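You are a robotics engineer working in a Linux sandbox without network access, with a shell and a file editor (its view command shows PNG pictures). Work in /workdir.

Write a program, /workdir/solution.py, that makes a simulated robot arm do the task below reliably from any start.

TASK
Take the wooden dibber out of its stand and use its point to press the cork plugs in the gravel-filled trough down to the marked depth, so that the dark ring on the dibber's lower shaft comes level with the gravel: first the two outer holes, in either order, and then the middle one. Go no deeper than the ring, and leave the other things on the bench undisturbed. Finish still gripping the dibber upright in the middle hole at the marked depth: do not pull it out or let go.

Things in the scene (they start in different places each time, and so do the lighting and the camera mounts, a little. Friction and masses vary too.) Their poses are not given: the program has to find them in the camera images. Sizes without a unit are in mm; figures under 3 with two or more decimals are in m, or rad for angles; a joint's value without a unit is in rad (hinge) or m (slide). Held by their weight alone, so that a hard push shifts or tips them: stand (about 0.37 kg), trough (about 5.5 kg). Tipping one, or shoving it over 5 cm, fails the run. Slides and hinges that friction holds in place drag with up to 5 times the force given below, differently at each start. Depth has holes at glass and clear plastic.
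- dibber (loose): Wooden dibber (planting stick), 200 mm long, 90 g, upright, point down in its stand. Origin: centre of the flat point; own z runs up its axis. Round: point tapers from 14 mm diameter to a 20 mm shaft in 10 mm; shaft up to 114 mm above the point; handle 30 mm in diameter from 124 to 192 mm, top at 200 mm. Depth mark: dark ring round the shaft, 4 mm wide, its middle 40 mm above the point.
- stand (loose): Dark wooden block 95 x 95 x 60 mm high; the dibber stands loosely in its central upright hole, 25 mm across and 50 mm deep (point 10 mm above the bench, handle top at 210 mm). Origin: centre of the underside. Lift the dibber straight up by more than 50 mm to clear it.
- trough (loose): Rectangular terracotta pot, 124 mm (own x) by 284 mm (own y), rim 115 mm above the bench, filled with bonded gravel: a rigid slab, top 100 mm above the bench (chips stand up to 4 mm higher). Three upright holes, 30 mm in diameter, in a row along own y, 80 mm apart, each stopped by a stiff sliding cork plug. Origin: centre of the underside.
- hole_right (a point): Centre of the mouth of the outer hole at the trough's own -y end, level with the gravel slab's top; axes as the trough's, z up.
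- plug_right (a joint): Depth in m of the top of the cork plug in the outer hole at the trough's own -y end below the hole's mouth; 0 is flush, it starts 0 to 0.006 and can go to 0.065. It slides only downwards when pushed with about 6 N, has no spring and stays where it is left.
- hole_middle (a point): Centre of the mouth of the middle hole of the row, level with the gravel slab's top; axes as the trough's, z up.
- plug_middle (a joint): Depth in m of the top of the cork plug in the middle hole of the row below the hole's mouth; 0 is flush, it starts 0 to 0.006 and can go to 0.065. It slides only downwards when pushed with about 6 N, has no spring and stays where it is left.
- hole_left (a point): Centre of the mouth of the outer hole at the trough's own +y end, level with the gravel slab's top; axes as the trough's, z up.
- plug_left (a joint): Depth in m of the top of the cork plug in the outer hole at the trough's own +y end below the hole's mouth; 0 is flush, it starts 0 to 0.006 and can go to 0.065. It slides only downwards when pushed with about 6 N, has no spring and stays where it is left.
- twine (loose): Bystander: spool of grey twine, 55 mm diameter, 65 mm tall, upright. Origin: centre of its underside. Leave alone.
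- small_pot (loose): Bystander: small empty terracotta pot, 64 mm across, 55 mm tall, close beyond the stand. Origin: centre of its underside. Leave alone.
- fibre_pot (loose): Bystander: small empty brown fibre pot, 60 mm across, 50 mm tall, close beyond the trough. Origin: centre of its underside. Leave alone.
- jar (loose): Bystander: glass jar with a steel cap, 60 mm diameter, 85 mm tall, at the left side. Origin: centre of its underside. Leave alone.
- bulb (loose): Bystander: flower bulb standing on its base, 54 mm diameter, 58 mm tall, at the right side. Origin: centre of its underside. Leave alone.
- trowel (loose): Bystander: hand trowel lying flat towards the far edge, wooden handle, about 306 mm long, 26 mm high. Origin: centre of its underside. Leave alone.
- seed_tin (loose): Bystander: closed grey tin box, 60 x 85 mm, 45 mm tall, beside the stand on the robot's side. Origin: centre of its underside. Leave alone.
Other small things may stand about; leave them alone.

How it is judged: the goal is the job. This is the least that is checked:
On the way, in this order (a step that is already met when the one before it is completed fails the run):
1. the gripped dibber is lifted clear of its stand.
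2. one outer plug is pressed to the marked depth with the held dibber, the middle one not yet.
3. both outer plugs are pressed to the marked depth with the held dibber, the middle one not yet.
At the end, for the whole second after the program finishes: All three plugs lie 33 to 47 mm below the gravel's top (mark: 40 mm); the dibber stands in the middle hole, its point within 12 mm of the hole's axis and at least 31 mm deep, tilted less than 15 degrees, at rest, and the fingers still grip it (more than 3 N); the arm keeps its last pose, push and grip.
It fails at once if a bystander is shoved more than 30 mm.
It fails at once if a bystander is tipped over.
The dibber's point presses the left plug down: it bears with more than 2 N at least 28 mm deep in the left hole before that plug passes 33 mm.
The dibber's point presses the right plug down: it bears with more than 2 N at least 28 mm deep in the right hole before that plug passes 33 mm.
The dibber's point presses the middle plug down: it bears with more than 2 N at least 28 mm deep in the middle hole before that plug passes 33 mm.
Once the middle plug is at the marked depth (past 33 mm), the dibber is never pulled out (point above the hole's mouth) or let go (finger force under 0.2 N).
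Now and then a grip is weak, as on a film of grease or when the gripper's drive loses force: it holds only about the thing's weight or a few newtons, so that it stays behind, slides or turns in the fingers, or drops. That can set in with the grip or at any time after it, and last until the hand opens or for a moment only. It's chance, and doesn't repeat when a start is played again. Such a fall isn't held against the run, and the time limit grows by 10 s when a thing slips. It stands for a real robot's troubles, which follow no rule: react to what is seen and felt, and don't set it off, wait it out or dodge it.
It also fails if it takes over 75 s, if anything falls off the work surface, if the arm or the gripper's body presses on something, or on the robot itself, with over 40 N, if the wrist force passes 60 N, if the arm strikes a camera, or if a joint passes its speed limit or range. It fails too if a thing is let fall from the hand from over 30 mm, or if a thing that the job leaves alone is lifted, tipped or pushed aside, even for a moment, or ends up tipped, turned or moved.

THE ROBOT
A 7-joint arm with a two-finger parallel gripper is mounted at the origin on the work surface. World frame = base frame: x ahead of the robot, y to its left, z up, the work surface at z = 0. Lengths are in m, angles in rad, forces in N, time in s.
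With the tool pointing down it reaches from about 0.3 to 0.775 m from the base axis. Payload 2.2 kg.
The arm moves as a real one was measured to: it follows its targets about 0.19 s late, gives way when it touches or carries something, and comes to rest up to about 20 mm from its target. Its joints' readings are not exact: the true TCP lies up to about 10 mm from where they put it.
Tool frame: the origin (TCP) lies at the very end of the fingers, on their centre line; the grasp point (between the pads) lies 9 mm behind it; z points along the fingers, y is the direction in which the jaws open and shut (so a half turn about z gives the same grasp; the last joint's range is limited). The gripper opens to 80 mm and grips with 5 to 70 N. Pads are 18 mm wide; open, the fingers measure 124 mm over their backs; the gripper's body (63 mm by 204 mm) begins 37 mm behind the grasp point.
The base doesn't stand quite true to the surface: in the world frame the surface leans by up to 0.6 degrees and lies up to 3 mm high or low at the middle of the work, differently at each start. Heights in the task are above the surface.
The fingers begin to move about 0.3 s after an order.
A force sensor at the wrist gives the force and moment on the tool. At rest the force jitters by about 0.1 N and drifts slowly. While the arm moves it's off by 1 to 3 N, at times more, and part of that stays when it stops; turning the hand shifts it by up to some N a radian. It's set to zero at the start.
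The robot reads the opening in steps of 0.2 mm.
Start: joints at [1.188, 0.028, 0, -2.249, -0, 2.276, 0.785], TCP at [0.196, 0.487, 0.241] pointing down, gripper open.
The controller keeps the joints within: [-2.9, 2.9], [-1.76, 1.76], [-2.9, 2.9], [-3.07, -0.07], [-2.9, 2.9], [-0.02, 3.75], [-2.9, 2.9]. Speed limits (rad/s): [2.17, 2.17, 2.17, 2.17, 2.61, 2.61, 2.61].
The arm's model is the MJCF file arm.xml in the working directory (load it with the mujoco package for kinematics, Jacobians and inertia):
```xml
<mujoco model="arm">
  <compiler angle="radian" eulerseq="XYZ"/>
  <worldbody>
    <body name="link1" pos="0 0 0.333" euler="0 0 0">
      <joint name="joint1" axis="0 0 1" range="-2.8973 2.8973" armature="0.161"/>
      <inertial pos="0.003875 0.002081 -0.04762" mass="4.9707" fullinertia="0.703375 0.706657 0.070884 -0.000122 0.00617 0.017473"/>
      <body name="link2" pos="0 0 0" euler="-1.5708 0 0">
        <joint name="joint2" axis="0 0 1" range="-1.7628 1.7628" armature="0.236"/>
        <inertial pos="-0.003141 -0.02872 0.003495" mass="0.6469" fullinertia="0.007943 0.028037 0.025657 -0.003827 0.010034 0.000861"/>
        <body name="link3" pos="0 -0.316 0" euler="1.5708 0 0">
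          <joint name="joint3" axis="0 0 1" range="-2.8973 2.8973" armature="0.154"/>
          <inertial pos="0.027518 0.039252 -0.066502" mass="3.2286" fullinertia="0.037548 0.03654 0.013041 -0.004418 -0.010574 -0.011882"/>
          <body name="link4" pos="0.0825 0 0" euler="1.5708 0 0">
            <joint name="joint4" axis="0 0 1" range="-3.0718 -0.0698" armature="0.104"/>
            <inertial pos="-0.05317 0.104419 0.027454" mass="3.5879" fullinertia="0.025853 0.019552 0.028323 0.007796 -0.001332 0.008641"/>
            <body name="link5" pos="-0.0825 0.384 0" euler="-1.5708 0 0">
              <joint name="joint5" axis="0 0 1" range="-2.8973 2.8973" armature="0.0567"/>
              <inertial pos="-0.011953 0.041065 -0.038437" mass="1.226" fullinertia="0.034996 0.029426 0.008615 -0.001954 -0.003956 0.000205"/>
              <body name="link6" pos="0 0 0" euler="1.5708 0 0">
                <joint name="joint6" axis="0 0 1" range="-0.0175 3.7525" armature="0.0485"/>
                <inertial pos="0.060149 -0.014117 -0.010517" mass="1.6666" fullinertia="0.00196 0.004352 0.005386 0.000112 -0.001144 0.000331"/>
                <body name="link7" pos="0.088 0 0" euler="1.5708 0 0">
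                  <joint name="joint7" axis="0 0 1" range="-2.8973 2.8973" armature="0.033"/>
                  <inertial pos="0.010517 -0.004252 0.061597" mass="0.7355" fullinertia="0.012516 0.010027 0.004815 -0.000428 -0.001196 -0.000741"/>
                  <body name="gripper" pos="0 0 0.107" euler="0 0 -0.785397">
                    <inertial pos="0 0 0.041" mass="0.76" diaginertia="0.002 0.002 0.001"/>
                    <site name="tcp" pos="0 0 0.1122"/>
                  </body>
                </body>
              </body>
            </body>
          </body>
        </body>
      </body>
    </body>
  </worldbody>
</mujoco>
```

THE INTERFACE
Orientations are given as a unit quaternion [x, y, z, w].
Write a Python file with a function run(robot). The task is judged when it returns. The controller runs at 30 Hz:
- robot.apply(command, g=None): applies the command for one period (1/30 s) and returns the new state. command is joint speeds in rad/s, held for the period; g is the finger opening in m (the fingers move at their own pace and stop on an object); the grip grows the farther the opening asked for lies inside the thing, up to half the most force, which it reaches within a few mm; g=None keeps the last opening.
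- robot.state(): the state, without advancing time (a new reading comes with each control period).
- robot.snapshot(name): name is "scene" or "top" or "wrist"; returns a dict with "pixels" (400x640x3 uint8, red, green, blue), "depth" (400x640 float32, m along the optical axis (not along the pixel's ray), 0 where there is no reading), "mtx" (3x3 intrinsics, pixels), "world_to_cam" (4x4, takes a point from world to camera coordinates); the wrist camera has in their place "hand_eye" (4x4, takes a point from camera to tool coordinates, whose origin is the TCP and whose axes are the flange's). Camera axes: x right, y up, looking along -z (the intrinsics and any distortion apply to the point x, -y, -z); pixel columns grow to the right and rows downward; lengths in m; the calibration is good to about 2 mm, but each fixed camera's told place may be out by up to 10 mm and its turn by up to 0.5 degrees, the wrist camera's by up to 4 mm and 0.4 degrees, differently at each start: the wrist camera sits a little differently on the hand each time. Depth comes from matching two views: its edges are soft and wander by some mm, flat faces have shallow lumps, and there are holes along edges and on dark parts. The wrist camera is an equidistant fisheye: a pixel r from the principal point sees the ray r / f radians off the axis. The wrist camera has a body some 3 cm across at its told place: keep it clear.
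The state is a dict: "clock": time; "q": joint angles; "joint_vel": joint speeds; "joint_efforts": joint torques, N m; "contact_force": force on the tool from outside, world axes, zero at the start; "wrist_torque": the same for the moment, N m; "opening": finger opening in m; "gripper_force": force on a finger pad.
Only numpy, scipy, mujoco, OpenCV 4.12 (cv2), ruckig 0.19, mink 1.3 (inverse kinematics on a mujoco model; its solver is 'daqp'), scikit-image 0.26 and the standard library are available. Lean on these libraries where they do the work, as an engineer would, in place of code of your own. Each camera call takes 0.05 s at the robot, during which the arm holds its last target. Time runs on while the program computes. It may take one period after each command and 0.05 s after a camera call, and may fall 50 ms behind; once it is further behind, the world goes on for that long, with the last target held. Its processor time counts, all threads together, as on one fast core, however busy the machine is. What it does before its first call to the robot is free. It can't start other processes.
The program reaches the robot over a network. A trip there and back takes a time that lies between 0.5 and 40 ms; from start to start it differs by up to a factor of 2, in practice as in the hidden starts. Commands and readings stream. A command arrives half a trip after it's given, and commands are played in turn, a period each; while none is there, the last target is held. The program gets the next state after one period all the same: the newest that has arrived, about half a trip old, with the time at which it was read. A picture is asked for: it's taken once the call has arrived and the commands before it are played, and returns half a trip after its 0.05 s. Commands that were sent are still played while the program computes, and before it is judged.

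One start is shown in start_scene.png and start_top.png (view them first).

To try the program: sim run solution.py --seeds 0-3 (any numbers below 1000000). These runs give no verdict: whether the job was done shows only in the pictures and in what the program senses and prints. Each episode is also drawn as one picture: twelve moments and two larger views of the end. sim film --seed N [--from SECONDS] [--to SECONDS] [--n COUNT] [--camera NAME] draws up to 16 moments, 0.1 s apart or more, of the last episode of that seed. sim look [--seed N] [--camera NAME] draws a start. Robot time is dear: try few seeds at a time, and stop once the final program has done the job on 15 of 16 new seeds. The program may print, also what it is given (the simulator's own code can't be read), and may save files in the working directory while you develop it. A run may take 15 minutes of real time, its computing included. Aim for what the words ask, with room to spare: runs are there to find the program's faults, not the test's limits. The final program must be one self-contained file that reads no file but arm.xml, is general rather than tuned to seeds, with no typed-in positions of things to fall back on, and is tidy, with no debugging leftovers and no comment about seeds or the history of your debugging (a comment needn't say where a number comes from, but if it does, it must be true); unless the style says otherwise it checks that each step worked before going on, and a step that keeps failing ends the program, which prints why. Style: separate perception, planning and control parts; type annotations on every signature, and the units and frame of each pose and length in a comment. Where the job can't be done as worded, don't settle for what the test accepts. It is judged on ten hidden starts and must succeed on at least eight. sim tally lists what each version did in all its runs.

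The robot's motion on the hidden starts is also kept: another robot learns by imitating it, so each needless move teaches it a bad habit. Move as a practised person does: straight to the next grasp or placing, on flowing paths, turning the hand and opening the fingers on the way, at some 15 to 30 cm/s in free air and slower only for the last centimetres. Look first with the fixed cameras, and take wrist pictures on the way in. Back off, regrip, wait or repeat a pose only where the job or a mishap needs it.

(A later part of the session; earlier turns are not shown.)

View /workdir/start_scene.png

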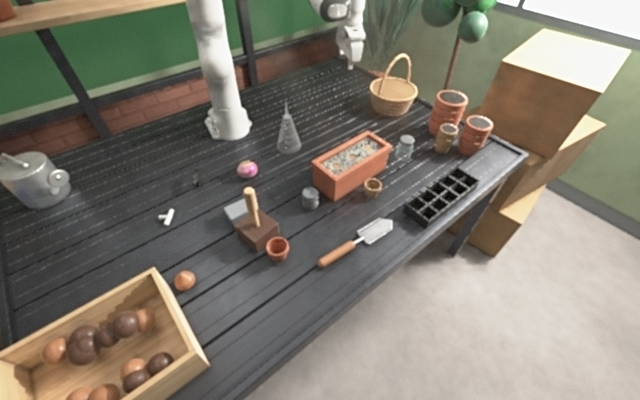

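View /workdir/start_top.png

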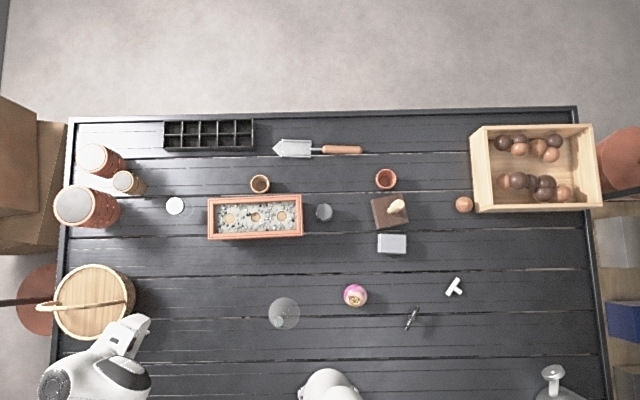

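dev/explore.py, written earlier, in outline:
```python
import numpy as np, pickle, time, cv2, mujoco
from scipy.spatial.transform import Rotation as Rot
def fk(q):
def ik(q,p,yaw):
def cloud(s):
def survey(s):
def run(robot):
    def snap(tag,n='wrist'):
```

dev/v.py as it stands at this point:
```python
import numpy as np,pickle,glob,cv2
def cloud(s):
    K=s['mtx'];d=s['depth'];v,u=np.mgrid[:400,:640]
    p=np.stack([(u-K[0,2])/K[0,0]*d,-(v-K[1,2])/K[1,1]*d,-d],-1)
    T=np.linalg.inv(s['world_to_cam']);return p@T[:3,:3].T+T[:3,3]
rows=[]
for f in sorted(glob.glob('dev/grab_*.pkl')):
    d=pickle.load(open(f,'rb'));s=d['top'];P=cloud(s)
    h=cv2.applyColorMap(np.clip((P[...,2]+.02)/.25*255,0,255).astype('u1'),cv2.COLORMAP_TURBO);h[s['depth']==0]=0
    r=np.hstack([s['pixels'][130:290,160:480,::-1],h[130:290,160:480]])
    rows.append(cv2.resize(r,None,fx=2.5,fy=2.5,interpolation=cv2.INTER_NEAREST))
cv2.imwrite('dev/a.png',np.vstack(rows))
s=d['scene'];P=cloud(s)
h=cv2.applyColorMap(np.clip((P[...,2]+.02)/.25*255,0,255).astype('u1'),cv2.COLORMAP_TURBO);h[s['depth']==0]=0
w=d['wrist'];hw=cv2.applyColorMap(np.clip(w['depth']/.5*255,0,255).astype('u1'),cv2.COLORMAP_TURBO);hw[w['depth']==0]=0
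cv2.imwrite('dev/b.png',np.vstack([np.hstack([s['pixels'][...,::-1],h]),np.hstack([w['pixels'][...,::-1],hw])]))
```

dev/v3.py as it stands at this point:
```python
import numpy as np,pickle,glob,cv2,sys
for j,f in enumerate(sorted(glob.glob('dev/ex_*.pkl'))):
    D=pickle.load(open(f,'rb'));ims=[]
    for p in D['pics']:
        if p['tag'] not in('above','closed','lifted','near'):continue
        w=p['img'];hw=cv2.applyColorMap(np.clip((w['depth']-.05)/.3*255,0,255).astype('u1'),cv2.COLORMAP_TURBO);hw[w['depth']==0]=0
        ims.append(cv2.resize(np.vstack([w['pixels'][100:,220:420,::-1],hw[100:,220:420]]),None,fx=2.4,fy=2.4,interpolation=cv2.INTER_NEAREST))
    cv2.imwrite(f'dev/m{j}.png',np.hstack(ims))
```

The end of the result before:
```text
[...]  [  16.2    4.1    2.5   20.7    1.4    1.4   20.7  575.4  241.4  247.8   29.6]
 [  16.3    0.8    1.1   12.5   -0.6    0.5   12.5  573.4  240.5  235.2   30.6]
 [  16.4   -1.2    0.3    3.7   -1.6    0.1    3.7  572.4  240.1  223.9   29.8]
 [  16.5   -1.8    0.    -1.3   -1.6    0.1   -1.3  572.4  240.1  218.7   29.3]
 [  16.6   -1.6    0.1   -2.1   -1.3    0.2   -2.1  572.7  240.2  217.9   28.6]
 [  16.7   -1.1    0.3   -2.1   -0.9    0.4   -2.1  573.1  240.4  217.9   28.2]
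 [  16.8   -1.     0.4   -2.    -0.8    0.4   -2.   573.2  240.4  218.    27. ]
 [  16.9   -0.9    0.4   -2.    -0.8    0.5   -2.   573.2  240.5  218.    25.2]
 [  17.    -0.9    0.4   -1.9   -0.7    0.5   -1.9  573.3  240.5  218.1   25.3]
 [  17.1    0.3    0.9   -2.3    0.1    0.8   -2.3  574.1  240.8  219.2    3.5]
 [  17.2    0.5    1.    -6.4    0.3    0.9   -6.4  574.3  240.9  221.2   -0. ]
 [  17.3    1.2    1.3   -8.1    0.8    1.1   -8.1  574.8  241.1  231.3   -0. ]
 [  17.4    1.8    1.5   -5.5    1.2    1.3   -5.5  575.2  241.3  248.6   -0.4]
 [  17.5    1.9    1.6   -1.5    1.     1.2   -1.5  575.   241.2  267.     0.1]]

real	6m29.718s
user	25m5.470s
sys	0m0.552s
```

```bash
cd /workdir; cat > solution.py <<'E'
"""Press the three cork plugs of the trough down to the mark with the dibber.

Units: m, rad, s, N.  Frames: "world" is the robot's base frame (z up), "tool" has its origin at
the TCP, z along the fingers and y along the jaws' travel.  Once the hand is near something, the
wrist camera measures both it and the dibber, so errors of the camera's mount and of the joint
readings cancel.
"""
from __future__ import annotations

from collections import deque
from dataclasses import dataclass
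from typing import Any, Callable

import cv2
import mink
import mujoco
import numpy as np
from ruckig import InputParameter, OutputParameter, Ruckig, Synchronization
from scipy.optimize import least_squares
from scipy.spatial.transform import Rotation

Array = np.ndarray
UP = np.array([0.0, 0.0, 1.0])  # world

# The things, m.  The dibber's outline is (radius, height above its point).
DIBBER_OUTLINE = np.array([(0, 0), (7, 0), (10, 10), (10, 114), (15, 124), (15, 192), (12, 200), (0, 200)]) * 1e-3
DIBBER_LENGTH = 0.200
HANDLE_DIAMETER = 0.030
MARK_DEPTH = 0.040
STAND_HEIGHT = 0.060
STAND_HOLE_DEPTH = 0.050
TROUGH_SIZE = np.array([0.124, 0.284])
RIM_HEIGHT = 0.115
GRAVEL_HEIGHT = 0.100
HOLE_RADIUS = 0.015
HOLE_PITCH = 0.080


class Failure(Exception):
    """The job cannot go on."""


class Mishap(Exception):
    """A step went wrong and may be tried again."""


class Slip(Mishap):
    """The dibber moved in the fingers, or the grip gave way."""


def unit(vector: Array) -> Array:
    return vector / np.linalg.norm(vector)


def angle_between(a: Array, b: Array) -> float:
    """Angle in rad between two unit vectors."""
    return float(np.arccos(np.clip(a @ b, -1.0, 1.0)))


def flat_distance(a: Array, b: Array) -> float:
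    """Horizontal distance in m between two world points."""
    return float(np.linalg.norm(a[:2] - b[:2]))


@dataclass
class Pose:
    """Pose of a frame in its parent: origin in m, and rotation matrix."""

    origin: Array
    axes: Array

    def apply(self, points: Array) -> Array:
        return points @ self.axes.T + self.origin

    def inverse(self) -> Pose:
        return Pose(-self.axes.T @ self.origin, self.axes.T)


@dataclass
class Dibber:
    """Centre of the dibber's top in m, and its unit axis from point to top; world or tool frame."""

    top: Array
    axis: Array

    @property
    def tip(self) -> Array:
        return self.top - DIBBER_LENGTH * self.axis

    def moved(self, pose: Pose) -> Dibber:
        return Dibber(pose.apply(self.top), pose.axes @ self.axis)


@dataclass
class Socket:
    """A hole that takes the dibber: the stand's or one of the trough's."""

    name: str
    mouth: Array   # centre of the mouth, world, m
    normal: Array  # unit vector out of the hole, world
    floor: float   # how deep the dibber's point can rest in it, m

    def depth_of(self, point: Array) -> float:
        """Depth in m of a world point below the mouth."""
        return float((self.mouth - point) @ self.normal)


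# ---------------------------------------------------------------------------------- perception

def fit_plane(points: Array, bands: tuple[float, ...]) -> Array:
    """Coefficients of z = a x + b y + c through world points, trimmed to each band (m) in turn."""
    design = np.c_[points[:, :2], np.ones(len(points))]
    plane = np.array([0.0, 0.0, np.median(points[:, 2])])
    for band in bands:
        near = np.abs(design @ plane - points[:, 2]) < band
        plane = np.linalg.lstsq(design[near], points[near, 2], rcond=None)[0]
    return plane


def height_above(plane: Array, points: Array) -> Array:
    """Height in m of world points above a plane from fit_plane."""
    return points[..., 2] - points[..., :2] @ plane[:2] - plane[2]


def blobs(mask: Array, least: int) -> list[Array]:
    """Masks of the connected regions that have at least so many pixels."""
    count, labels, stats, _ = cv2.connectedComponentsWithStats(mask.astype(np.uint8))
    return [labels == i for i in range(1, count) if stats[i, cv2.CC_STAT_AREA] >= least]


@dataclass
class Layout:
    """What the fixed camera shows, world frame, good to about 2 cm."""

    stand: Array   # x, y of the dibber in its stand, m
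    trough: Array  # x, y of the trough's centre, m
    row: Array     # unit x, y along the row of holes, towards the robot's left


def survey(picture: dict[str, Any]) -> Layout | None:
    """Find the trough and the dibber in a fixed camera's picture by their heights and sizes."""
    depth, mtx = picture["depth"], picture["mtx"]
    row, col = np.indices(depth.shape)
    rays = np.dstack([(col - mtx[0, 2]) / mtx[0, 0], (mtx[1, 2] - row) / mtx[1, 1], -np.ones(depth.shape)])
    to_camera = picture["world_to_cam"]
    points = Pose(to_camera[:3, 3], to_camera[:3, :3]).inverse().apply(rays * depth[..., None])
    reach = np.hypot(points[..., 0], points[..., 1])
    valid = (depth > 0) & (reach > 0.28) & (reach < 0.85) & (points[..., 0] > 0)
    bench = fit_plane(points[valid & (np.abs(points[..., 2]) < 0.035)][::9], (0.015, 0.006, 0.004))
    height = np.where(valid, height_above(bench, points), np.nan)

    troughs = []
    for blob in blobs(np.abs(height - (RIM_HEIGHT + GRAVEL_HEIGHT) / 2) < 0.02, 500):
        centre, size, turn = cv2.minAreaRect(points[blob][:, :2].astype(np.float32))
        heading = np.radians(turn) + (0.0 if size[0] > size[1] else np.pi / 2)
        along = np.array([np.cos(heading), np.sin(heading)])
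        misfit = np.abs(np.sort(size) - TROUGH_SIZE).max()
        if misfit < 0.03:
            troughs.append((misfit, np.array(centre), along * np.copysign(1.0, along[1])))

    stands = []
    stand_level = points[np.abs(height - STAND_HEIGHT) < 0.01][:, :2]
    for blob in blobs(height > 0.16, 15):
        top = np.percentile(height[blob], 90)
        crown = points[blob & (height > top - 0.02)][:, :2]
        centre = np.median(crown, axis=0)
        support = np.count_nonzero(np.linalg.norm(stand_level - centre, axis=1) < 0.05)
        if abs(top - 0.21) < 0.03 and np.ptp(crown, axis=0).max() < 0.06 and support > 60:
            stands.append((support, centre))

    if not troughs or not stands:
        return None
    _, trough, along = min(troughs, key=lambda found: found[0])
    return Layout(max(stands, key=lambda found: found[0])[1], trough, along)


def outline_distance(points: Array, dibber: Dibber) -> Array:
    """Signed distance in m of points from the dibber's surface, both in the same frame."""
    offset = points - dibber.tip
    height = offset @ dibber.axis
    radius = np.linalg.norm(offset - height[:, None] * dibber.axis, axis=1)
    edges = np.diff(DIBBER_OUTLINE, axis=0)
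    dr, dh = radius[:, None] - DIBBER_OUTLINE[:-1, 0], height[:, None] - DIBBER_OUTLINE[:-1, 1]
    share = np.clip((dr * edges[:, 0] + dh * edges[:, 1]) / (edges**2).sum(axis=1), 0.0, 1.0)
    distance = np.hypot(dr - share * edges[:, 0], dh - share * edges[:, 1]).min(axis=1)
    inside = radius < np.interp(height, DIBBER_OUTLINE[1:-1, 1], DIBBER_OUTLINE[1:-1, 0], left=0.0, right=0.0)
    return np.where(inside, -distance, distance)


def fit_dibber(points: Array, guess: Dibber, scale: float) -> Dibber:
    """Fit the dibber's shape to points; those further off than scale (m) count for little."""
    points = points[:: len(points) // 350 + 1]
    across = np.linalg.svd(guess.axis[None])[2][1:]

    def shifted(x: Array) -> Dibber:
        return Dibber(guess.top + x[:3], unit(guess.axis + x[3:] @ across / DIBBER_LENGTH))

    def residuals(x: Array) -> Array:
        # The weak pull towards the guess settles what the view leaves open.
        return np.r_[outline_distance(points, shifted(x)), 0.05 * x] / scale

    fit = least_squares(residuals, np.zeros(5), loss="cauchy", x_scale=0.005, ftol=1e-3, max_nfev=12)
    return shifted(fit.x)


class Fisheye:
    """The wrist camera's equidistant lens.  Camera frame: x right, y up, looking along -z."""

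    def __init__(self, mtx: Array, shape: tuple[int, ...]) -> None:
        self.focal, self.centre = mtx[0, 0], mtx[:2, 2]  # pixels
        row, col = np.indices(shape)
        x, y = (col - self.centre[0]) / self.focal, (self.centre[1] - row) / self.focal
        angle = np.clip(np.hypot(x, y), 1e-9, 1.4)
        stretch = np.tan(angle) / angle
        self.rays = np.dstack([x * stretch, y * stretch, -np.ones(shape)])  # per m of depth

    def project(self, points: Array) -> Array:
        """Pixels (column, row) of camera-frame points."""
        off_axis = np.hypot(points[..., 0], points[..., 1]) + 1e-9
        gain = self.focal * np.arctan2(off_axis, -points[..., 2]) / off_axis
        return self.centre + points[..., :2] * gain[..., None] * [1.0, -1.0]


class WristView:
    """One wrist picture, placed in the world by the tool's pose when it was taken."""

    def __init__(self, picture: dict[str, Any], lens: Fisheye, tool: Pose) -> None:
        mount = picture["hand_eye"]
        self.lens, self.tool, self.depth = lens, tool, picture["depth"]
        self.camera = Pose(tool.apply(mount[:3, 3]), tool.axes @ mount[:3, :3])  # in the world
        red, green, blue = cv2.split(picture["pixels"].astype(np.float32))
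        self.warmth = (red - blue) / (red + green + blue + 30.0)  # near 0 for greys, high for wood and cork
        wooden = cv2.erode((self.warmth > 0.05).astype(np.uint8), np.ones((5, 5), np.uint8))[::2, ::2] > 0
        seen = self.depth[::2, ::2] > 0
        self.points = self.camera.apply(lens.rays[::2, ::2][seen] * self.depth[::2, ::2][seen][:, None])  # world
        self.wooden = wooden[seen]

    def find_dibber(self, expected: Dibber, above: float, within: float) -> Dibber | None:
        """The dibber (world), sought above a world height and within a distance (m) of the expected axis."""
        points = self.points[self.wooden & (self.points[:, 2] > above)]
        offset = points - expected.top
        along = offset @ expected.axis
        near = (np.linalg.norm(offset - along[:, None] * expected.axis, axis=1) < within) & (along < 0.05)
        if np.count_nonzero(near) < 80:
            return None
        end = np.percentile(along[near], 98)
        crown = points[near & (along > end - 0.004)].mean(axis=0)
        dibber = fit_dibber(points[near], Dibber(crown, expected.axis), 0.004)
        points = points[:: len(points) // 1500 + 1]
        close = points[np.abs(outline_distance(points, dibber)) < 0.006]
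        if len(close) < 60:
            return None
        dibber = fit_dibber(close, dibber, 0.001)
        return dibber if np.median(np.abs(outline_distance(close, dibber))) < 0.0012 else None

    def find_gravel(self, centre: Array, row: Array) -> Array | None:
        """The plane of the gravel slab, given its rough centre (world, m) and the row's x, y direction."""
        offset = self.points - centre
        bed = (np.abs(offset[:, :2] @ row) < 0.11) & (np.abs(offset[:, :2] @ [row[1], -row[0]]) < 0.04)
        points = self.points[bed & ~self.wooden & (np.abs(offset[:, 2]) < 0.03)]
        if len(points) < 400:
            return None
        plane = fit_plane(points, (0.008, 0.004, 0.003))
        plane[2] += np.percentile(height_above(plane, points), 35)  # the chips stand proud of the slab
        return plane

    def find_plug(self, expected: Array, gravel: Array, dibber: Dibber) -> Array | None:
        """Centre (world, m) of the cork disc near the expected point, ignoring what the dibber (world) hides."""
        cell = 0.001  # m per pixel of the view from straight above
        steps = np.arange(-50, 51) * cell
        grid = np.dstack([*np.meshgrid(expected[0] + steps, expected[1] + steps), np.zeros((len(steps),) * 2)])
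        grid[..., 2] = -height_above(gravel, grid)
        to_camera = self.camera.inverse()
        local = to_camera.apply(grid)
        pixels = self.lens.project(local).astype(np.float32)

        open_view = np.ones(self.depth.shape, np.float32)
        heights = np.linspace(0.004, DIBBER_LENGTH, 50)
        spine = to_camera.apply(dibber.tip + heights[:, None] * dibber.axis)
        radii = np.interp(heights, DIBBER_OUTLINE[1:-1, 1], DIBBER_OUTLINE[1:-1, 0]) + 0.002
        for (col, row), size in zip(self.lens.project(spine), self.lens.focal * radii / np.linalg.norm(spine, axis=1)):
            cv2.circle(open_view, (round(col), round(row)), round(size), 0.0, -1)
        usable = cv2.remap(open_view, pixels, None, cv2.INTER_NEAREST) > 0
        depth = cv2.remap(self.depth, pixels, None, cv2.INTER_NEAREST)
        usable &= (depth == 0) | (depth > -local[..., 2] - 0.008)  # not the rim
        if np.count_nonzero(usable) < 1500:
            return None
        warmth = cv2.remap(self.warmth, pixels, None, cv2.INTER_LINEAR)
        cork = np.clip((warmth - np.percentile(warmth[usable], 30) - 0.06) / 0.03, -1.0, 1.0) * usable

        radius = np.hypot(*np.mgrid[-19:20, -19:20]) * cell
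        disc = np.clip((HOLE_RADIUS - radius) / cell, -1.0, 1.0) * (radius < HOLE_RADIUS + 0.004)
        score = cv2.matchTemplate(cork.astype(np.float32), disc.astype(np.float32), cv2.TM_CCORR)
        _, best, _, (col, row) = cv2.minMaxLoc(score)
        return grid[row + 19, col + 19] if best > 0.3 * np.abs(disc).sum() else None


# ------------------------------------------------------------------------------------- control

PERIOD = 1 / 30  # s
# The arm behaves like a spring and damper in joint space plus one at the tool, with dry friction.
JOINT_STIFFNESS = np.diag([40.0, 30, 50, 25, 35, 25, 10])         # N m / rad
JOINT_DAMPING = np.diag([4.0, 6, 5, 5, 3, 2, 1])                  # N m s / rad
TOOL_STIFFNESS = np.diag([400.0, 400, 400, 15, 15, 15])           # N / m, N m / rad
TOOL_DAMPING = np.diag([37.0, 37, 37, 2, 2, 2])                   # N s / m, N m s / rad
JOINT_FRICTION = np.array([0.65, 1.0, 0.5, 0.77, 0.35, 0.72, 0.4])  # N m, a little under the true values
COMMAND_DELAY = 0.075  # s
MAX_JOINT_SPEED = 1.5  # rad/s
MAX_PUSH = 34.0        # N that the servo will make up for


def hand_axes(lean: Array, yaw: float) -> Array:
    """Tool axes in the world: pointing down, turned by yaw, then leant by a rotation vector (x, y); rad."""
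    turn = Rotation.from_rotvec([*lean, 0.0]) * Rotation.from_euler("z", yaw)
    return turn.as_matrix() @ np.diag([1.0, -1.0, -1.0])


class Profile:
    """Jerk-limited motion of some coordinates towards a goal that may change on the way."""

    def __init__(self, start: Array, acceleration: list[float], jerk: list[float]) -> None:
        count = len(start)
        self.solver, self.now, self.next = Ruckig(count, PERIOD), InputParameter(count), OutputParameter(count)
        self.now.current_position = list(start)
        self.now.max_acceleration, self.now.max_jerk = acceleration, jerk
        self.now.synchronization = Synchronization.Phase
        self.aim(start, np.ones(count))

    @property
    def position(self) -> Array:
        return np.array(self.now.current_position)

    @property
    def remaining(self) -> Array:
        return np.array(self.now.target_position) - self.position

    def aim(self, goal: Array, speeds: Array) -> None:
        self.now.target_position, self.now.max_velocity = list(goal), list(speeds)

    def brake(self) -> None:
        speed = np.array(self.now.current_velocity)
        stop_time = np.abs(speed) / self.now.max_acceleration + np.divide(self.now.max_acceleration, self.now.max_jerk)
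        self.now.target_position = list(self.position + speed * stop_time / 2)

    def step(self) -> Array:
        self.solver.update(self.now, self.next)
        self.next.pass_to_input(self.now)
        return self.position


class Arm:
    """Moves the TCP along overlapping sideways and vertical profiles, making up for the arm's give."""

    def __init__(self, robot: Any) -> None:
        self.robot = robot
        self.model = mujoco.MjModel.from_xml_path("arm.xml")
        self.data = mujoco.MjData(self.model)
        self.state = robot.state()
        q = np.array(self.state["q"])
        self.tool, self.jacobian = self.kinematics(q)  # as read from the joints, world
        self.ik = mink.Configuration(self.model, q)
        self.ik_tool = mink.FrameTask("tcp", "site", position_cost=1.0, orientation_cost=0.5)
        self.ik_elbow = mink.PostureTask(self.model, cost=[0, 0, 0.02, 0, 0, 0, 0])
        self.ik_elbow.set_target(q)
        self.ik_limits = [mink.ConfigurationLimit(self.model, min_distance_from_limits=0.08)]
        yaw = np.arctan2(self.tool.axes[1, 0], self.tool.axes[0, 0])
        # Sideways: world x, y (m), lean about x, y and yaw (rad).  Vertical: world z (m).
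        self.sideways = Profile(np.r_[self.tool.origin[:2], 0, 0, yaw], [0.6, 0.6, 1.5, 1.5, 2], [3, 3, 12, 12, 12])
        self.vertical = Profile(self.tool.origin[2:], [0.6], [4.0])
        self.planned = deque([(self.state["clock"], q)], maxlen=12)  # (s, joint angles)
        self.planned_speed = np.zeros(7)  # rad/s
        self.target = q.copy()            # the controller's joint target, rad
        self.lead = np.zeros(7)           # of that target over the plan, rad
        self.drag = np.zeros(7)           # share of the friction made up for, -1 to 1
        self.bias = np.zeros(7)           # learnt steady torque, N m
        self.push = 0.0                   # upward load made up for, N
        self.pressing = False
        self.force_zero = 0.0             # vertical force reading without contact, N
        self.opening: float | None = None  # asked of the fingers, m
        self.lens: Fisheye | None = None

    @property
    def clock(self) -> float:
        return self.state["clock"]

    @property
    def load(self) -> float:
        """Upward contact force on the tool, N."""
        return float(self.state["contact_force"][2] - self.force_zero)

    def kinematics(self, q: Array) -> tuple[Pose, Array]:
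        """The tool's world pose and Jacobian at joint angles q."""
        self.data.qpos[:] = q
        mujoco.mj_forward(self.model, self.data)
        jacobian, site = np.zeros((6, 7)), self.data.site("tcp")
        mujoco.mj_jacSite(self.model, self.data, jacobian[:3], jacobian[3:], site.id)
        return Pose(site.xpos.copy(), site.xmat.reshape(3, 3).copy()), jacobian

    def aim_sideways(self, point: Array, lean: Array, yaw: float, speed: float) -> None:
        """Head straight for the world x, y of point at speed (m/s), turning the hand on the way."""
        way = np.abs(point[:2] - self.sideways.position[:2]) + 1e-6
        self.sideways.aim(np.r_[point[:2], lean, yaw], np.r_[speed * np.maximum(unit(way), 0.3), 0.5, 0.5, 1.0])

    def aim_height(self, z: float, speed: float) -> None:
        """Head for a world height (m) at speed (m/s)."""
        self.vertical.aim(np.array([z]), np.array([speed]))

    def brake(self) -> None:
        self.pressing = False
        self.sideways.brake()
        self.vertical.brake()

    def at_rest(self) -> bool:
        arrived = max(np.abs(self.sideways.remaining).max(), abs(self.vertical.remaining[0])) < 3e-4
        return bool(arrived and np.linalg.norm(self.jacobian[:3] @ self.state["joint_vel"]) < 0.012)

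    def step(self) -> None:
        """Advance the plan by one period and command the arm."""
        across, height = self.sideways.step(), self.vertical.step()
        axes = mink.SO3.from_matrix(hand_axes(across[2:4], across[4]))
        self.ik_tool.set_target(mink.SE3.from_rotation_and_translation(axes, np.r_[across[:2], height]))
        for _ in range(2):
            speed = mink.solve_ik(self.ik, [self.ik_tool, self.ik_elbow], PERIOD, "daqp", 1e-6, limits=self.ik_limits)
            self.ik.integrate_inplace(speed, PERIOD)
        command = np.clip((self.servo(self.ik.q) - self.target) / PERIOD, -MAX_JOINT_SPEED, MAX_JOINT_SPEED)
        self.target += command * PERIOD
        self.read(self.robot.apply(command, self.opening))

    def servo(self, q: Array) -> Array:
        """The joint target (rad) whose spring pull makes the arm follow the planned angles q."""
        speed = (q - self.planned[-1][1]) / PERIOD
        inertial = np.zeros(7)
        mujoco.mj_mulM(self.model, self.data, inertial, (speed - self.planned_speed) / PERIOD)
        self.planned_speed = speed
        self.planned.append((self.clock + PERIOD, q))
        times, angles = zip(*self.planned)
        due = np.array([np.interp(self.clock - COMMAND_DELAY, times, joint) for joint in np.transpose(angles)])
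        error = due - self.state["q"]

        jacobian, upward = self.jacobian, self.jacobian[2]
        stiffness = JOINT_STIFFNESS + jacobian.T @ TOOL_STIFFNESS @ jacobian
        damping = JOINT_DAMPING + jacobian.T @ TOOL_DAMPING @ jacobian
        shortfall = stiffness @ error
        if self.pressing:  # lagging behind on a stiff plug is no steady error, so it is not learnt
            shortfall -= upward * (upward @ error) / (upward @ np.linalg.solve(stiffness, upward))
        self.bias += 0.7 * PERIOD * shortfall
        self.drag += 0.5 * (np.clip((speed + 7.5 * error) / 0.02, -1.0, 1.0) - self.drag)
        if self.pressing:
            self.push += 0.45 * (np.clip(self.load, 0.0, MAX_PUSH) - self.push)
        else:
            self.push *= 0.75
        torque = inertial + damping @ speed + JOINT_FRICTION * self.drag + self.bias - upward * self.push
        self.lead += 0.73 * (np.linalg.solve(stiffness, torque) - self.lead)
        return q + self.lead

    def read(self, state: dict[str, Any]) -> None:
        self.state = state
        self.tool, self.jacobian = self.kinematics(state["q"])

    def look(self) -> WristView:
        """Take a wrist picture; it is exposed at the start of the camera call's 0.05 s."""
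        before = self.state
        picture = self.robot.snapshot("wrist")
        after = self.robot.state()
        share = np.clip(1.0 - 0.05 / max(after["clock"] - before["clock"], 1e-3), 0.0, 1.0)
        tool, _ = self.kinematics(before["q"] + share * (after["q"] - before["q"]))
        self.read(after)
        self.planned.append((max(self.clock, self.planned[-1][0]), self.planned[-1][1]))
        self.lens = self.lens or Fisheye(picture["mtx"], picture["depth"].shape)
        return WristView(picture, self.lens, tool)


# ------------------------------------------------------------------------------------ planning

TRAVEL_SPEED = 0.26  # m/s
LIFT_SPEED = 0.17    # m/s
PRESS_SPEED = 0.05   # m/s
GRASP_DEPTH = 0.039  # m of handle above the TCP: its top stays just short of the palm
OPEN_WIDTH = 0.060   # m
SHUT_WIDTH = 0.020   # m, far enough inside the handle for the full grip
FIRM_GRIP = 12.0     # N on a pad
HOVER = 0.020        # m between the point and the gravel on the way to a hole
REGRIP_DEPTH = 0.022  # m: deep enough for a hole to hold the dibber up, well short of the mark
TRIES = 4


class Job:
    """The steps of the task, each checked before the next."""

    def __init__(self, robot: Any) -> None:
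        layout = survey(robot.snapshot("top")) or survey(robot.snapshot("scene"))
        if layout is None:
            raise Failure("neither fixed camera shows both the trough and the dibber")
        self.arm = Arm(robot)
        self.row = layout.row
        self.stand = Socket("stand", np.r_[layout.stand, STAND_HEIGHT], UP, STAND_HOLE_DEPTH)
        self.middle = Socket("middle", np.r_[layout.trough, GRAVEL_HEIGHT], UP, 0.0)
        outer = [Socket(name, self.middle.mouth + np.r_[side * HOLE_PITCH * layout.row, 0.0], UP, 0.0)
                 for name, side in (("left", 1), ("right", -1))]
        self.holes = [*sorted(outer, key=lambda hole: flat_distance(hole.mouth, self.stand.mouth)), self.middle]
        self.socket: Socket | None = self.stand  # the one the dibber is in
        self.yaw = float(np.arctan2(layout.stand[1], layout.stand[0]))  # of the hand, world, rad
        self.grip = Dibber(-GRASP_DEPTH * UP, -UP)  # the dibber in the tool frame
        self.holding = False
        self.suspect = False  # the grip has given way since the fingers last shut

    def run(self) -> None:
        self.fetch()
        for hole in self.holes:
            for _ in range(TRIES):
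                try:
                    if self.socket is not hole:
                        self.carry_to(hole)
                    self.press(hole)
                    break
                except Mishap as mishap:
                    print(f"{self.arm.clock:.1f} s: {mishap}")
                    self.recover()
            else:
                raise Failure(f"the {hole.name} plug was not pressed in {TRIES} tries")

    # Sensing while moving

    @property
    def dibber(self) -> Dibber:
        """The held dibber, world frame."""
        return self.grip.moved(self.arm.tool)

    def gripping(self) -> bool:
        state = self.arm.state
        return state["gripper_force"] > FIRM_GRIP and abs(state["opening"] - HANDLE_DIAMETER) < 0.004

    def move_until(self, done: Callable[[], bool], patience: float = 6.0) -> bool:
        """Let the arm run until done() or for patience (s), feeling the grip; says whether it got done."""
        deadline = self.arm.clock + patience
        while not done():
            if self.arm.clock > deadline:
                return False
            self.step()
        return True

    def step(self) -> None:
        self.arm.step()
        if self.holding and self.arm.state["opening"] < HANDLE_DIAMETER - 0.004:
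            raise Slip("the dibber has left the fingers")
        if self.holding and not self.suspect and not self.gripping():
            raise Slip("the grip has lost its force")

    def pause(self, seconds: float) -> None:
        self.move_until(lambda: False, seconds)

    def clutter_level(self, point: Array) -> float:
        """World height (m) above which nothing near a world point looks like the dibber."""
        if flat_distance(point, self.middle.mouth) < 0.19:
            return self.middle.mouth[2] + RIM_HEIGHT - GRAVEL_HEIGHT + 0.01
        return self.stand.mouth[2] + 0.02

    def check_grip(self) -> WristView:
        """Measure the dibber in the hand afresh."""
        view = self.arm.look()
        expected = self.grip.moved(view.tool)
        seen = view.find_dibber(expected, self.clutter_level(expected.tip), 0.035)
        if seen is None:
            raise Slip("the dibber is not where the hand should hold it")
        before, self.grip = self.grip, seen.moved(view.tool.inverse())
        slide = abs(self.grip.top[2] - before.top[2])
        turned = angle_between(self.grip.axis, before.axis) > np.radians(8)
        if (slide > 0.004 or turned) and not self.suspect:
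            raise Slip("the dibber has moved in the fingers")
        return view

    def measure_hole(self, view: WristView, hole: Socket, plug_in_sight: bool) -> bool:
        """Update a hole from a picture, shifting the rest of the row with it; says whether it was seen."""
        gravel = view.find_gravel(self.middle.mouth, self.row)
        if gravel is None:
            return False
        if plug_in_sight:
            mouth = view.find_plug(hole.mouth, gravel, self.grip.moved(view.tool))
            if mouth is None:
                return False
        else:
            mouth = hole.mouth - UP * height_above(gravel, hole.mouth)
        shift = mouth - hole.mouth
        for each in self.holes:
            each.mouth, each.normal = each.mouth + shift, unit(np.r_[-gravel[:2], 1.0])
        return True

    # Aiming

    def hand_goal(self, grip: Dibber, goal: Dibber) -> tuple[Array, Array]:
        """TCP position (world, m) and lean (rad) that put a dibber held as grip (tool) at goal (world)."""
        lean = np.zeros(2)
        for _ in range(3):
            lean += np.cross(hand_axes(lean, self.yaw) @ grip.axis, goal.axis)[:2]
        lean *= min(1.0, 0.4 / max(np.linalg.norm(lean), 1e-9))
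        return goal.tip - hand_axes(lean, self.yaw) @ grip.tip, lean

    def aim_over(self, hole: Socket) -> None:
        """Head sideways to hold the dibber upright on the hole's axis."""
        point, lean = self.hand_goal(self.grip, Dibber(hole.mouth + DIBBER_LENGTH * hole.normal, hole.normal))
        self.arm.aim_sideways(point, lean, self.yaw, TRAVEL_SPEED)

    def aim_tip_height(self, z: float, speed: float) -> None:
        """Head for the height that puts the dibber's point at world z (m), at speed (m/s)."""
        self.arm.aim_height(z + self.arm.tool.origin[2] - self.dibber.tip[2], speed)

    def aim_grasp(self, dibber: Dibber) -> Array:
        """Head sideways for the grasp of a standing dibber (world); returns the TCP's goal (world, m)."""
        point, lean = self.hand_goal(Dibber(-GRASP_DEPTH * UP, -UP), dibber)
        self.arm.aim_sideways(point, lean, self.yaw, TRAVEL_SPEED)
        return point

    # Steps

    def fetch(self) -> None:
        """Reach for the dibber in its stand and grasp it."""
        arm = self.arm
        rough = Dibber(self.stand.mouth + (DIBBER_LENGTH - STAND_HOLE_DEPTH) * UP, UP)
        self.aim_grasp(rough)
        arm.aim_height(rough.top[2] + 0.055, 0.05)
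        arm.opening = OPEN_WIDTH
        for distance in (0.075, 0.03, 0.008):
            self.move_until(lambda: flat_distance(arm.tool.origin, rough.top) < distance)
            seen = arm.look().find_dibber(rough, self.clutter_level(rough.tip), 0.06)
            if seen is not None:
                break
        else:
            raise Failure("the wrist camera does not show the dibber in its stand")
        seen = self.grasp(seen)
        shift = seen.tip + STAND_HOLE_DEPTH * UP - self.stand.mouth
        for socket in (self.stand, *self.holes):  # the fixed camera is out by much the same everywhere
            socket.mouth = socket.mouth + shift

    def grasp(self, dibber: Dibber) -> Dibber:
        """Come down over the standing dibber (world) and grip it; returns where it was gripped (world)."""
        arm = self.arm
        for _ in range(TRIES):
            goal = self.aim_grasp(dibber)
            self.move_until(lambda: flat_distance(arm.tool.origin, goal) < 0.03)
            arm.aim_height(goal[2], 0.11)
            self.move_until(lambda: arm.tool.origin[2] < goal[2] + GRASP_DEPTH + 0.01)
            dibber = arm.look().find_dibber(dibber, self.clutter_level(dibber.tip), 0.04) or dibber
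            goal = self.aim_grasp(dibber)
            arm.aim_height(goal[2], 0.11)
            self.move_until(lambda: np.linalg.norm(arm.tool.origin - goal) < 0.01, 2.0)
            arm.opening = SHUT_WIDTH
            if self.move_until(self.gripping, 1.4):
                view = arm.look()
                seen = view.find_dibber(dibber, self.clutter_level(dibber.tip), 0.035)
                if seen is not None:
                    self.grip, self.holding, self.suspect = seen.moved(view.tool.inverse()), True, False
                    return seen
            print(f"{arm.clock:.1f} s: no firm grip on the dibber")
            self.release()
        raise Failure(f"no firm grip on the dibber in {TRIES} tries")

    def release(self) -> None:
        self.holding = False
        self.arm.opening = OPEN_WIDTH
        self.move_until(lambda: self.arm.state["opening"] > OPEN_WIDTH - 0.012, 1.5)

    def carry_to(self, hole: Socket) -> None:
        """Draw the dibber out of its socket, carry it over and bring its point down to the hole's mouth."""
        arm, source = self.arm, self.socket
        in_trough = flat_distance(self.dibber.tip, self.middle.mouth) < HOLE_PITCH + 0.02
        clearance = HOVER if in_trough else RIM_HEIGHT - GRAVEL_HEIGHT + 0.03  # above the gravel, m
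        self.aim_tip_height(hole.mouth[2] + clearance, LIFT_SPEED)
        if source is not None:
            self.move_until(lambda: source.depth_of(self.dibber.tip) < 0.02)
            self.check_grip()
        self.move_until(lambda: self.dibber.tip[2] > hole.mouth[2] + (0.003 if in_trough else -0.02))
        self.socket = None
        self.yaw = float(np.arctan2(self.middle.mouth[1], self.middle.mouth[0]))
        self.aim_over(hole)

        def off_axis() -> float:
            return flat_distance(self.dibber.tip, hole.mouth)

        self.move_until(lambda: off_axis() < 0.06)
        seen = self.measure_hole(self.check_grip(), hole, True)
        self.aim_over(hole)
        self.move_until(lambda: off_axis() < 0.025)
        self.aim_tip_height(hole.mouth[2] + 0.01, 0.08)
        self.move_until(lambda: off_axis() < 0.006, 1.5)
        seen |= self.measure_hole(self.check_grip(), hole, True)
        if not seen and hole.floor == 0.0:
            raise Mishap(f"the {hole.name} plug is not in sight")
        self.aim_over(hole)
        arm.force_zero = float(np.clip(arm.state["contact_force"][2], -3.0, 3.0))
        if not self.move_until(lambda: off_axis() < 0.003, 2.0):
            raise Mishap(f"the point does not settle over the {hole.name} hole")
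        self.socket = hole

    def push_to(self, hole: Socket, goal: float, stop: float, speed: float) -> None:
        """Drive the point towards the depth goal (m) at speed (m/s) until it is stop (m) deep."""
        arm = self.arm
        deepest, since = -np.inf, arm.clock
        while (depth := hole.depth_of(self.dibber.tip)) < stop:
            arm.pressing = arm.pressing or depth > -0.006
            lead = min(goal - depth, 0.014)  # a short lead bounds the force and the lurch when the plug gives
            arm.aim_height(arm.tool.origin[2] - lead, speed)
            if depth > deepest + 0.001:
                deepest, since = depth, arm.clock
            if arm.clock - since > 2.0 or arm.load > MAX_PUSH + 10:
                raise Mishap(f"the point is stuck {depth * 1e3:.0f} mm deep at the {hole.name} hole")
            self.step()
            hole.floor = max(hole.floor, depth)

    def press(self, hole: Socket) -> None:
        """Press the plug until the ring is level with the gravel, and ease off."""
        arm = self.arm
        self.push_to(hole, MARK_DEPTH, REGRIP_DEPTH, PRESS_SPEED)
        if self.suspect:
            raise Slip("the grip needs renewing")
        self.measure_hole(self.check_grip(), hole, False)
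        for _ in range(TRIES):
            self.push_to(hole, MARK_DEPTH - 0.0005, MARK_DEPTH - 0.002, PRESS_SPEED / 2)
            self.move_until(arm.at_rest, 0.3)
            self.measure_hole(self.check_grip(), hole, False)
            hole.floor = hole.depth_of(self.dibber.tip)
            if hole.floor > MARK_DEPTH - 0.003:
                break
        else:
            raise Mishap(f"the {hole.name} plug stays short of the mark")
        print(f"{arm.clock:.1f} s: {hole.name} plug pressed {hole.floor * 1e3:.1f} mm deep")
        arm.pressing = False
        if hole is self.middle:
            self.pause(0.4)

    def recover(self) -> None:
        raise Failure("no recovery")


def run(robot: Any) -> None:
    cv2.setNumThreads(0)
    try:
        Job(robot).run()
    except Failure as failure:
        print(f"Stopped: {failure}")
E
cat > dev/mk.py <<'E'
# builds dev/t.py: solution + logging harness (+ optional fault injection)
import sys
src=open('solution.py').read().replace('def run(robot: Any)','def run0(robot: Any)')
open('dev/t.py','w').write(src+'\nFAULT='+(sys.argv[1] if len(sys.argv)>1 else 'None')+'\n'+open('dev/harness.py').read())
E
cat > dev/harness.py <<'E'
import pickle,time,traceback
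class Tap:
    def __init__(s,r):s.r=r;s.log=[];s.pics=[];s.job=None;s.ev=[];s.t0=None;s.weak=False;s.done=False
    def state(s):return s.r.state()
    def snapshot(s,n):
        p=s.r.snapshot(n);s.pics.append((n,s.r.state(),p));return p
    def apply(s,c,g=None):
        j=s.job
        if FAULT:g=s.fault(g)
        st=s.r.apply(c,g);a=j.arm
        s.log.append(dict(st,cmd=c,g=g,ref=np.r_[a.sideways.position,a.vertical.position],tcp=a.tool.origin,tip=j.dibber.tip,push=a.push,bias=a.bias.copy()));return st
    def fault(s,g):
        j=s.job;cond,width,dur=FAULT;t=j.arm.clock
        if s.t0 is None and j.holding and eval(cond,dict(j=j,np=np,fd=flat_distance,tip=j.dibber.tip,H=j.holes)):s.t0=t;s.weak=True;s.w=j.arm.state['opening']+width;print('inject at',t)
        if s.weak and (g>.032 or t>s.t0+dur):s.weak=False
        return s.w if s.weak else g
def run(robot):
    tap=Tap(robot);i0=Job.__init__
    def init(self,r):tap.job=self;i0(self,r)
    Job.__init__=init
    def wrap(name):
        f=getattr(WristView,name)
        def g(self,*a):
            t=time.process_time();o=f(self,*a);tap.ev.append((len(tap.pics)-1,name,time.process_time()-t,(self.tool.origin,self.tool.axes),(o.top,o.axis) if isinstance(o,Dibber) else o));return o
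        setattr(WristView,name,g)
    for n in('find_dibber','find_gravel','find_plug'):wrap(n)
    try:run0(tap)
    except Exception:print(traceback.format_exc())
    st=robot.state();print('end force',st['contact_force'].round(1),'grip',round(st['gripper_force'],1),'open',st['opening'])
    name='/workdir/dev/r_%d.pkl'%(time.time_ns()//1000%10**10);print(name)
    pickle.dump(dict(log=tap.log,pics=tap.pics,ev=tap.ev),open(name,'wb'))
E
cat > dev/off.py <<'E'
import sys,glob,pickle,time;sys.path[:0]=['.','dev']
from solution import *
from explore import fk
np.set_printoptions(precision=1,suppress=True,linewidth=200)
for f in glob.glob('dev/grab_*.pkl'):
    d=pickle.load(open(f,'rb'));t=time.time();a=survey(d['top']);t=time.time()-t;b=survey(d['scene'])
    print(t,[x and (x.stand*1e3,x.trough*1e3,x.row*100) for x in(a,b)])
for f in sorted(glob.glob('dev/ex_*.pkl')):
    D=pickle.load(open(f,'rb'));lens=None;h=D['tc']+D['u']*.08*np.sign((D['db']-D['tc'])@D['u'])
    for p in D['pics']:
        w=p['img']
        if 'hand_eye' not in w:continue
        lens=lens or Fisheye(w['mtx'],(400,640));t=time.time();T=Pose(*fk(p['a']['q'])[:2]);v=WristView(w,lens,T);t1=time.time()
        inh=not(p['tag'][:2] in('ap','ab','lo','op'))
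        e=Dibber(-.039*UP,-UP).moved(T) if inh else Dibber(np.r_[D['db'],.21],UP)
        d=v.find_dibber(e,.13 if inh else .08,.035 if inh else .06);t2=time.time()
        g=v.find_gravel(np.r_[D['tc'],.1],D['u']);pl=None;rim=0
        if g is not None and d:
            pl=v.find_plug(np.r_[h,.1],g,d);t3=time.time()
            hh=height_above(g,v.points);o=v.points[:,:2]-D['tc'];k=(abs(hh-.015)<.004)&v.wooden&(abs(o@D['u'])<.14)&(np.hypot(*o.T)<.17);rim=np.median(hh[k])*1e3
        print(p['tag'],np.array([t1-t,t2-t1,t3-t2 if pl is not None else 0])*1e3,d and (d.top*1e3,d.tip*1e3),None if g is None else g[:2]*1e3,None if pl is None else pl*1e3,'rim %.1f'%rim)
E
python dev/off.py
```

```text
0.06428003311157227 [(array([570. , 245.7]), array([ 543.6, -248.8]), array([32.7, 94.5])), (array([563. , 245.2]), array([ 519.2, -238.6]), array([30.7, 95.2]))]
0.05092477798461914 [(array([587.6, 258.6]), array([ 576.4, -254. ]), array([37.2, 92.8])), (array([586.3, 252.6]), array([ 554.9, -247.2]), array([38.7, 92.2]))]
0.05457925796508789 [(array([ 550.5, -176.4]), array([534.8, 241.6]), array([-36.2,  93.2])), None]
0.046669960021972656 [(array([ 516. , -252.6]), array([520.7, 219.2]), array([-6.9, 99.8])), (array([ 525.2, -254.3]), array([508.2, 234.3]), array([-7.9, 99.7]))]
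app70 [14.9 14.1  0. ] (array([569.1, 247.2, 220.6]), array([574.3, 249.1,  20.7])) None None rim 0.0
app80 [ 5.7 12.3  0. ] (array([568. , 245.2, 219.3]), array([573.6, 246.3,  19.4])) None None rim 0.0
app90 [5.9 9.9 0. ] (array([567.7, 244.7, 218.4]), array([574.5, 242.7,  18.5])) None None rim 0.0
app100 [ 5.8 10.6  0. ] (array([568.2, 243.9, 217.9]), array([573.6, 241.6,  18. ])) None None rim 0.0
above [ 6.7 11.   0. ] (array([568.3, 243.7, 217.9]), array([573.8, 241.4,  18. ])) None None rim 0.0
above2 [ 5.4 11.   0. ] (array([568.5, 243.2, 217.9]), array([573.4, 241.7,  18. ])) None None rim 0.0
low [ 5.5 11.3  0. ] (array([567.2, 244.6, 217.5]), array([573.1, 244.6,  17.6])) None None rim 0.0
open [ 6.6 21.   0. ] (array([566.2, 246.2, 217.9]), array([571.5, 245.4,  17.9])) None None rim 0.0
closed [ 7.3 23.1  0. ] (array([565.8, 245.1, 217.6]), array([571.4, 244.9,  17.7])) None None rim 0.0
lift15 [ 7.4 24.9  0. ] (array([567.6, 245.9, 220.4]), array([573.5, 245.6,  20.5])) None None rim 0.0
lift25 [ 6.9 22.4  0. ] (array([571. , 246.9, 256.5]), array([573.1, 245.5,  56.5])) None None rim 0.0
lifted [ 7.1 25.1  6.8] (array([563.9, 244.1, 354.9]), array([567.4, 243.5, 154.9])) [33.4 -5.7] [ 573.  -173.4  111.1] rim 14.2
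carry30 [ 7.3 22.2  5.3] (array([574.7, 106.1, 348.8]), array([571.6, 104.1, 148.8])) [ 23.9 -10.8] [ 570.  -175.4  110. ] rim 14.3
carry40 [ 9.  24.7  7. ] (array([560.4, -21.9, 354.3]), array([561.3, -22.7, 154.3])) [ 18.8 -15.2] [ 566.  -178.4  108.5] rim 14.5
carry50 [ 7.4 23.5  4.4] (array([ 551.1, -117.4,  354.6]), array([ 555.4, -118. ,  154.6])) [ 11.8 -16.5] [ 563.  -180.4  106.6] rim 14.6
over [ 8.2 25.1  6.4] (array([ 567.4, -170.8,  350.9]), array([ 572.5, -172.4,  150.9])) [ 14.4 -19.6] [ 562.  -182.4  105.2] rim 14.5
near [ 6.9 24.7  6.5] (array([ 567.5, -171.3,  319.4]), array([ 570.6, -171.7,  119.5])) [ 11.3 -17.7] [ 562.  -182.4  105.2] rim 14.5
press [ 5.7 23.7  5.4] (array([ 563. , -170. ,  310.9]), array([ 566.7, -170.7,  110.9])) [ 13.1 -17.3] [ 562.  -181.4  105.4] rim 14.5
press [ 6.7 18.5  4.4] (array([ 563.2, -170.1,  304.3]), array([ 565. , -170.6,  104.3])) [ 11.9 -17.3] [ 562.  -181.4  105. ] rim 14.6
press [ 6.4 18.8  4.4] (array([ 570. , -172.8,  303. ]), array([ 564. , -170.3,  103.1])) [ 11.1 -17.3] [ 561.  -181.4  104.3] rim 14.5
end [ 5.2 17.2  4.7] (array([ 573.8, -174.3,  302.5]), array([ 564.2, -170. ,  102.8])) [ 11.4 -17.3] [ 561.  -181.4  104.1] rim 14.4
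out [ 5.1 15.4  6. ] (array([ 567.3, -170.4,  340.5]), array([ 568.8, -170.3,  140.5])) [ 12.4 -18.8] [ 562.  -182.4  104.6] rim 14.6
app70 [ 6.4 16.7  0. ] (array([ 564.8, -191.3,  222.7]), array([ 565.9, -194.9,   22.7])) [-60.2 -39.1] None rim 12.7
app80 [ 6.3 13.2  4.1] (array([ 561.9, -194.9,  221. ]), array([ 562.3, -199.2,   21. ])) [  2.4 -19.9] [565.  143.6 104.6] rim 14.3
app90 [ 5.4 11.8  4.1] (array([ 560.2, -197.9,  219.7]), array([ 560.4, -201.6,   19.7])) [  6.8 -18.9] [564.  140.6 102.3] rim 14.8
app100 [ 5.8 13.8  3.7] (array([ 559. , -199.1,  218.9]), array([ 559.9, -203.8,   19. ])) [  3.2 -23.1] [564.  138.6 101.5] rim 14.6
above [ 5.4 12.1  4.9] (array([ 559.1, -199.5,  218.9]), array([ 561. , -205.3,   19. ])) [  9.4 -20.3] [564.  138.6 101.2] rim 14.6
above2 [ 5.9 15.7  4.7] (array([ 558.8, -199.9,  219. ]), array([ 560.9, -206.2,   19.1])) [ -0.3 -26.1] [565.  137.6 101.4] rim 14.3
low [ 5.8 17.6  5.3] (array([ 559.1, -198.5,  218.4]), array([ 559.2, -202.7,   18.5])) [-0.4 -6.3] [564.  139.6 100.9] rim 14.7
open [ 6.4 23.3  0. ] (array([ 559.1, -196.6,  218.3]), array([ 559.9, -201.1,   18.3])) None None rim 0.0
closed [ 5.8 19.5  0. ] (array([ 548.6, -170.8,  216.4]), array([ 559.3, -200.4,   18.9])) None None rim 0.0
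lift15 [ 6.2 15.   0. ] (array([ 549.4, -170.8,  218.3]), array([ 559.5, -201. ,   20.8])) None None rim 0.0
lift25 [ 6.2 21.7  0. ] (array([ 552.9, -171.5,  256. ]), array([ 559.7, -200.8,   58.2])) None None rim 0.0
lifted [ 6.4 19.   5.4] (array([ 548.2, -176.1,  350.9]), array([ 541. , -161.7,  151.5])) [  9.3 -20.9] [565.  137.6 101.3] rim 14.3
carry30 [ 6.6 24.4  5.3] (array([564. , -62.1, 343.7]), array([553. , -47.6, 144.6])) [  6.6 -19.3] [569.  136.6 104.6] rim 14.4
carry40 [ 6.4 21.   6.4] (array([557.1,  45.1, 348.4]), array([546.8,  59.1, 149.2])) [  9.3 -15.9] [573.  140.6 107.1] rim 14.4
carry50 [ 7.2 22.6  5.8] (array([547.6, 122.9, 350.3]), array([537.7, 137. , 151.1])) [  9.8 -14.4] [575.  143.6 108.6] rim 14.5
over [ 6.7 26.3  6.8] (array([565.8, 166.7, 347.2]), array([558.7, 181.2, 147.9])) [ 11.5 -13.4] [577.  144.6 109.1] rim 14.6
near [ 6.7 23.8  7.2] (array([566.1, 166.8, 315.5]), array([558.2, 180.8, 116.2])) [ 13.  -11.3] [576.  145.6 108.8] rim 14.6
press [ 7.  24.5  6.4] (array([562.7, 165.7, 307.1]), array([554.9, 180.1, 107.8])) [ 10.7 -12.1] [576.  146.6 108.7] rim 14.6
press [ 7.8 15.2  7.9] (array([565.9, 167.3, 306.6]), array([554.9, 179.9, 107.3])) [ 10.8 -11.8] [575.  145.6 108.4] rim 14.6
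press [ 7.6 23.9  6.5] (array([570. , 168.7, 305.3]), array([553.8, 179.7, 106.2])) [  8.6 -13.1] [575.  145.6 107.7] rim 14.5
end [ 7.  23.6  6.9] (array([572.4, 169.6, 305. ]), array([553.7, 179.8, 106.1])) [  9.7 -13.3] [574.  145.6 107.5] rim 14.5
out [ 7.3 19.7  6.6] (array([557.8, 165.9, 311.4]), array([547.8, 176.1, 111.9])) [ 11.8 -11.4] [576.  145.6 108.5] rim 14.5
```

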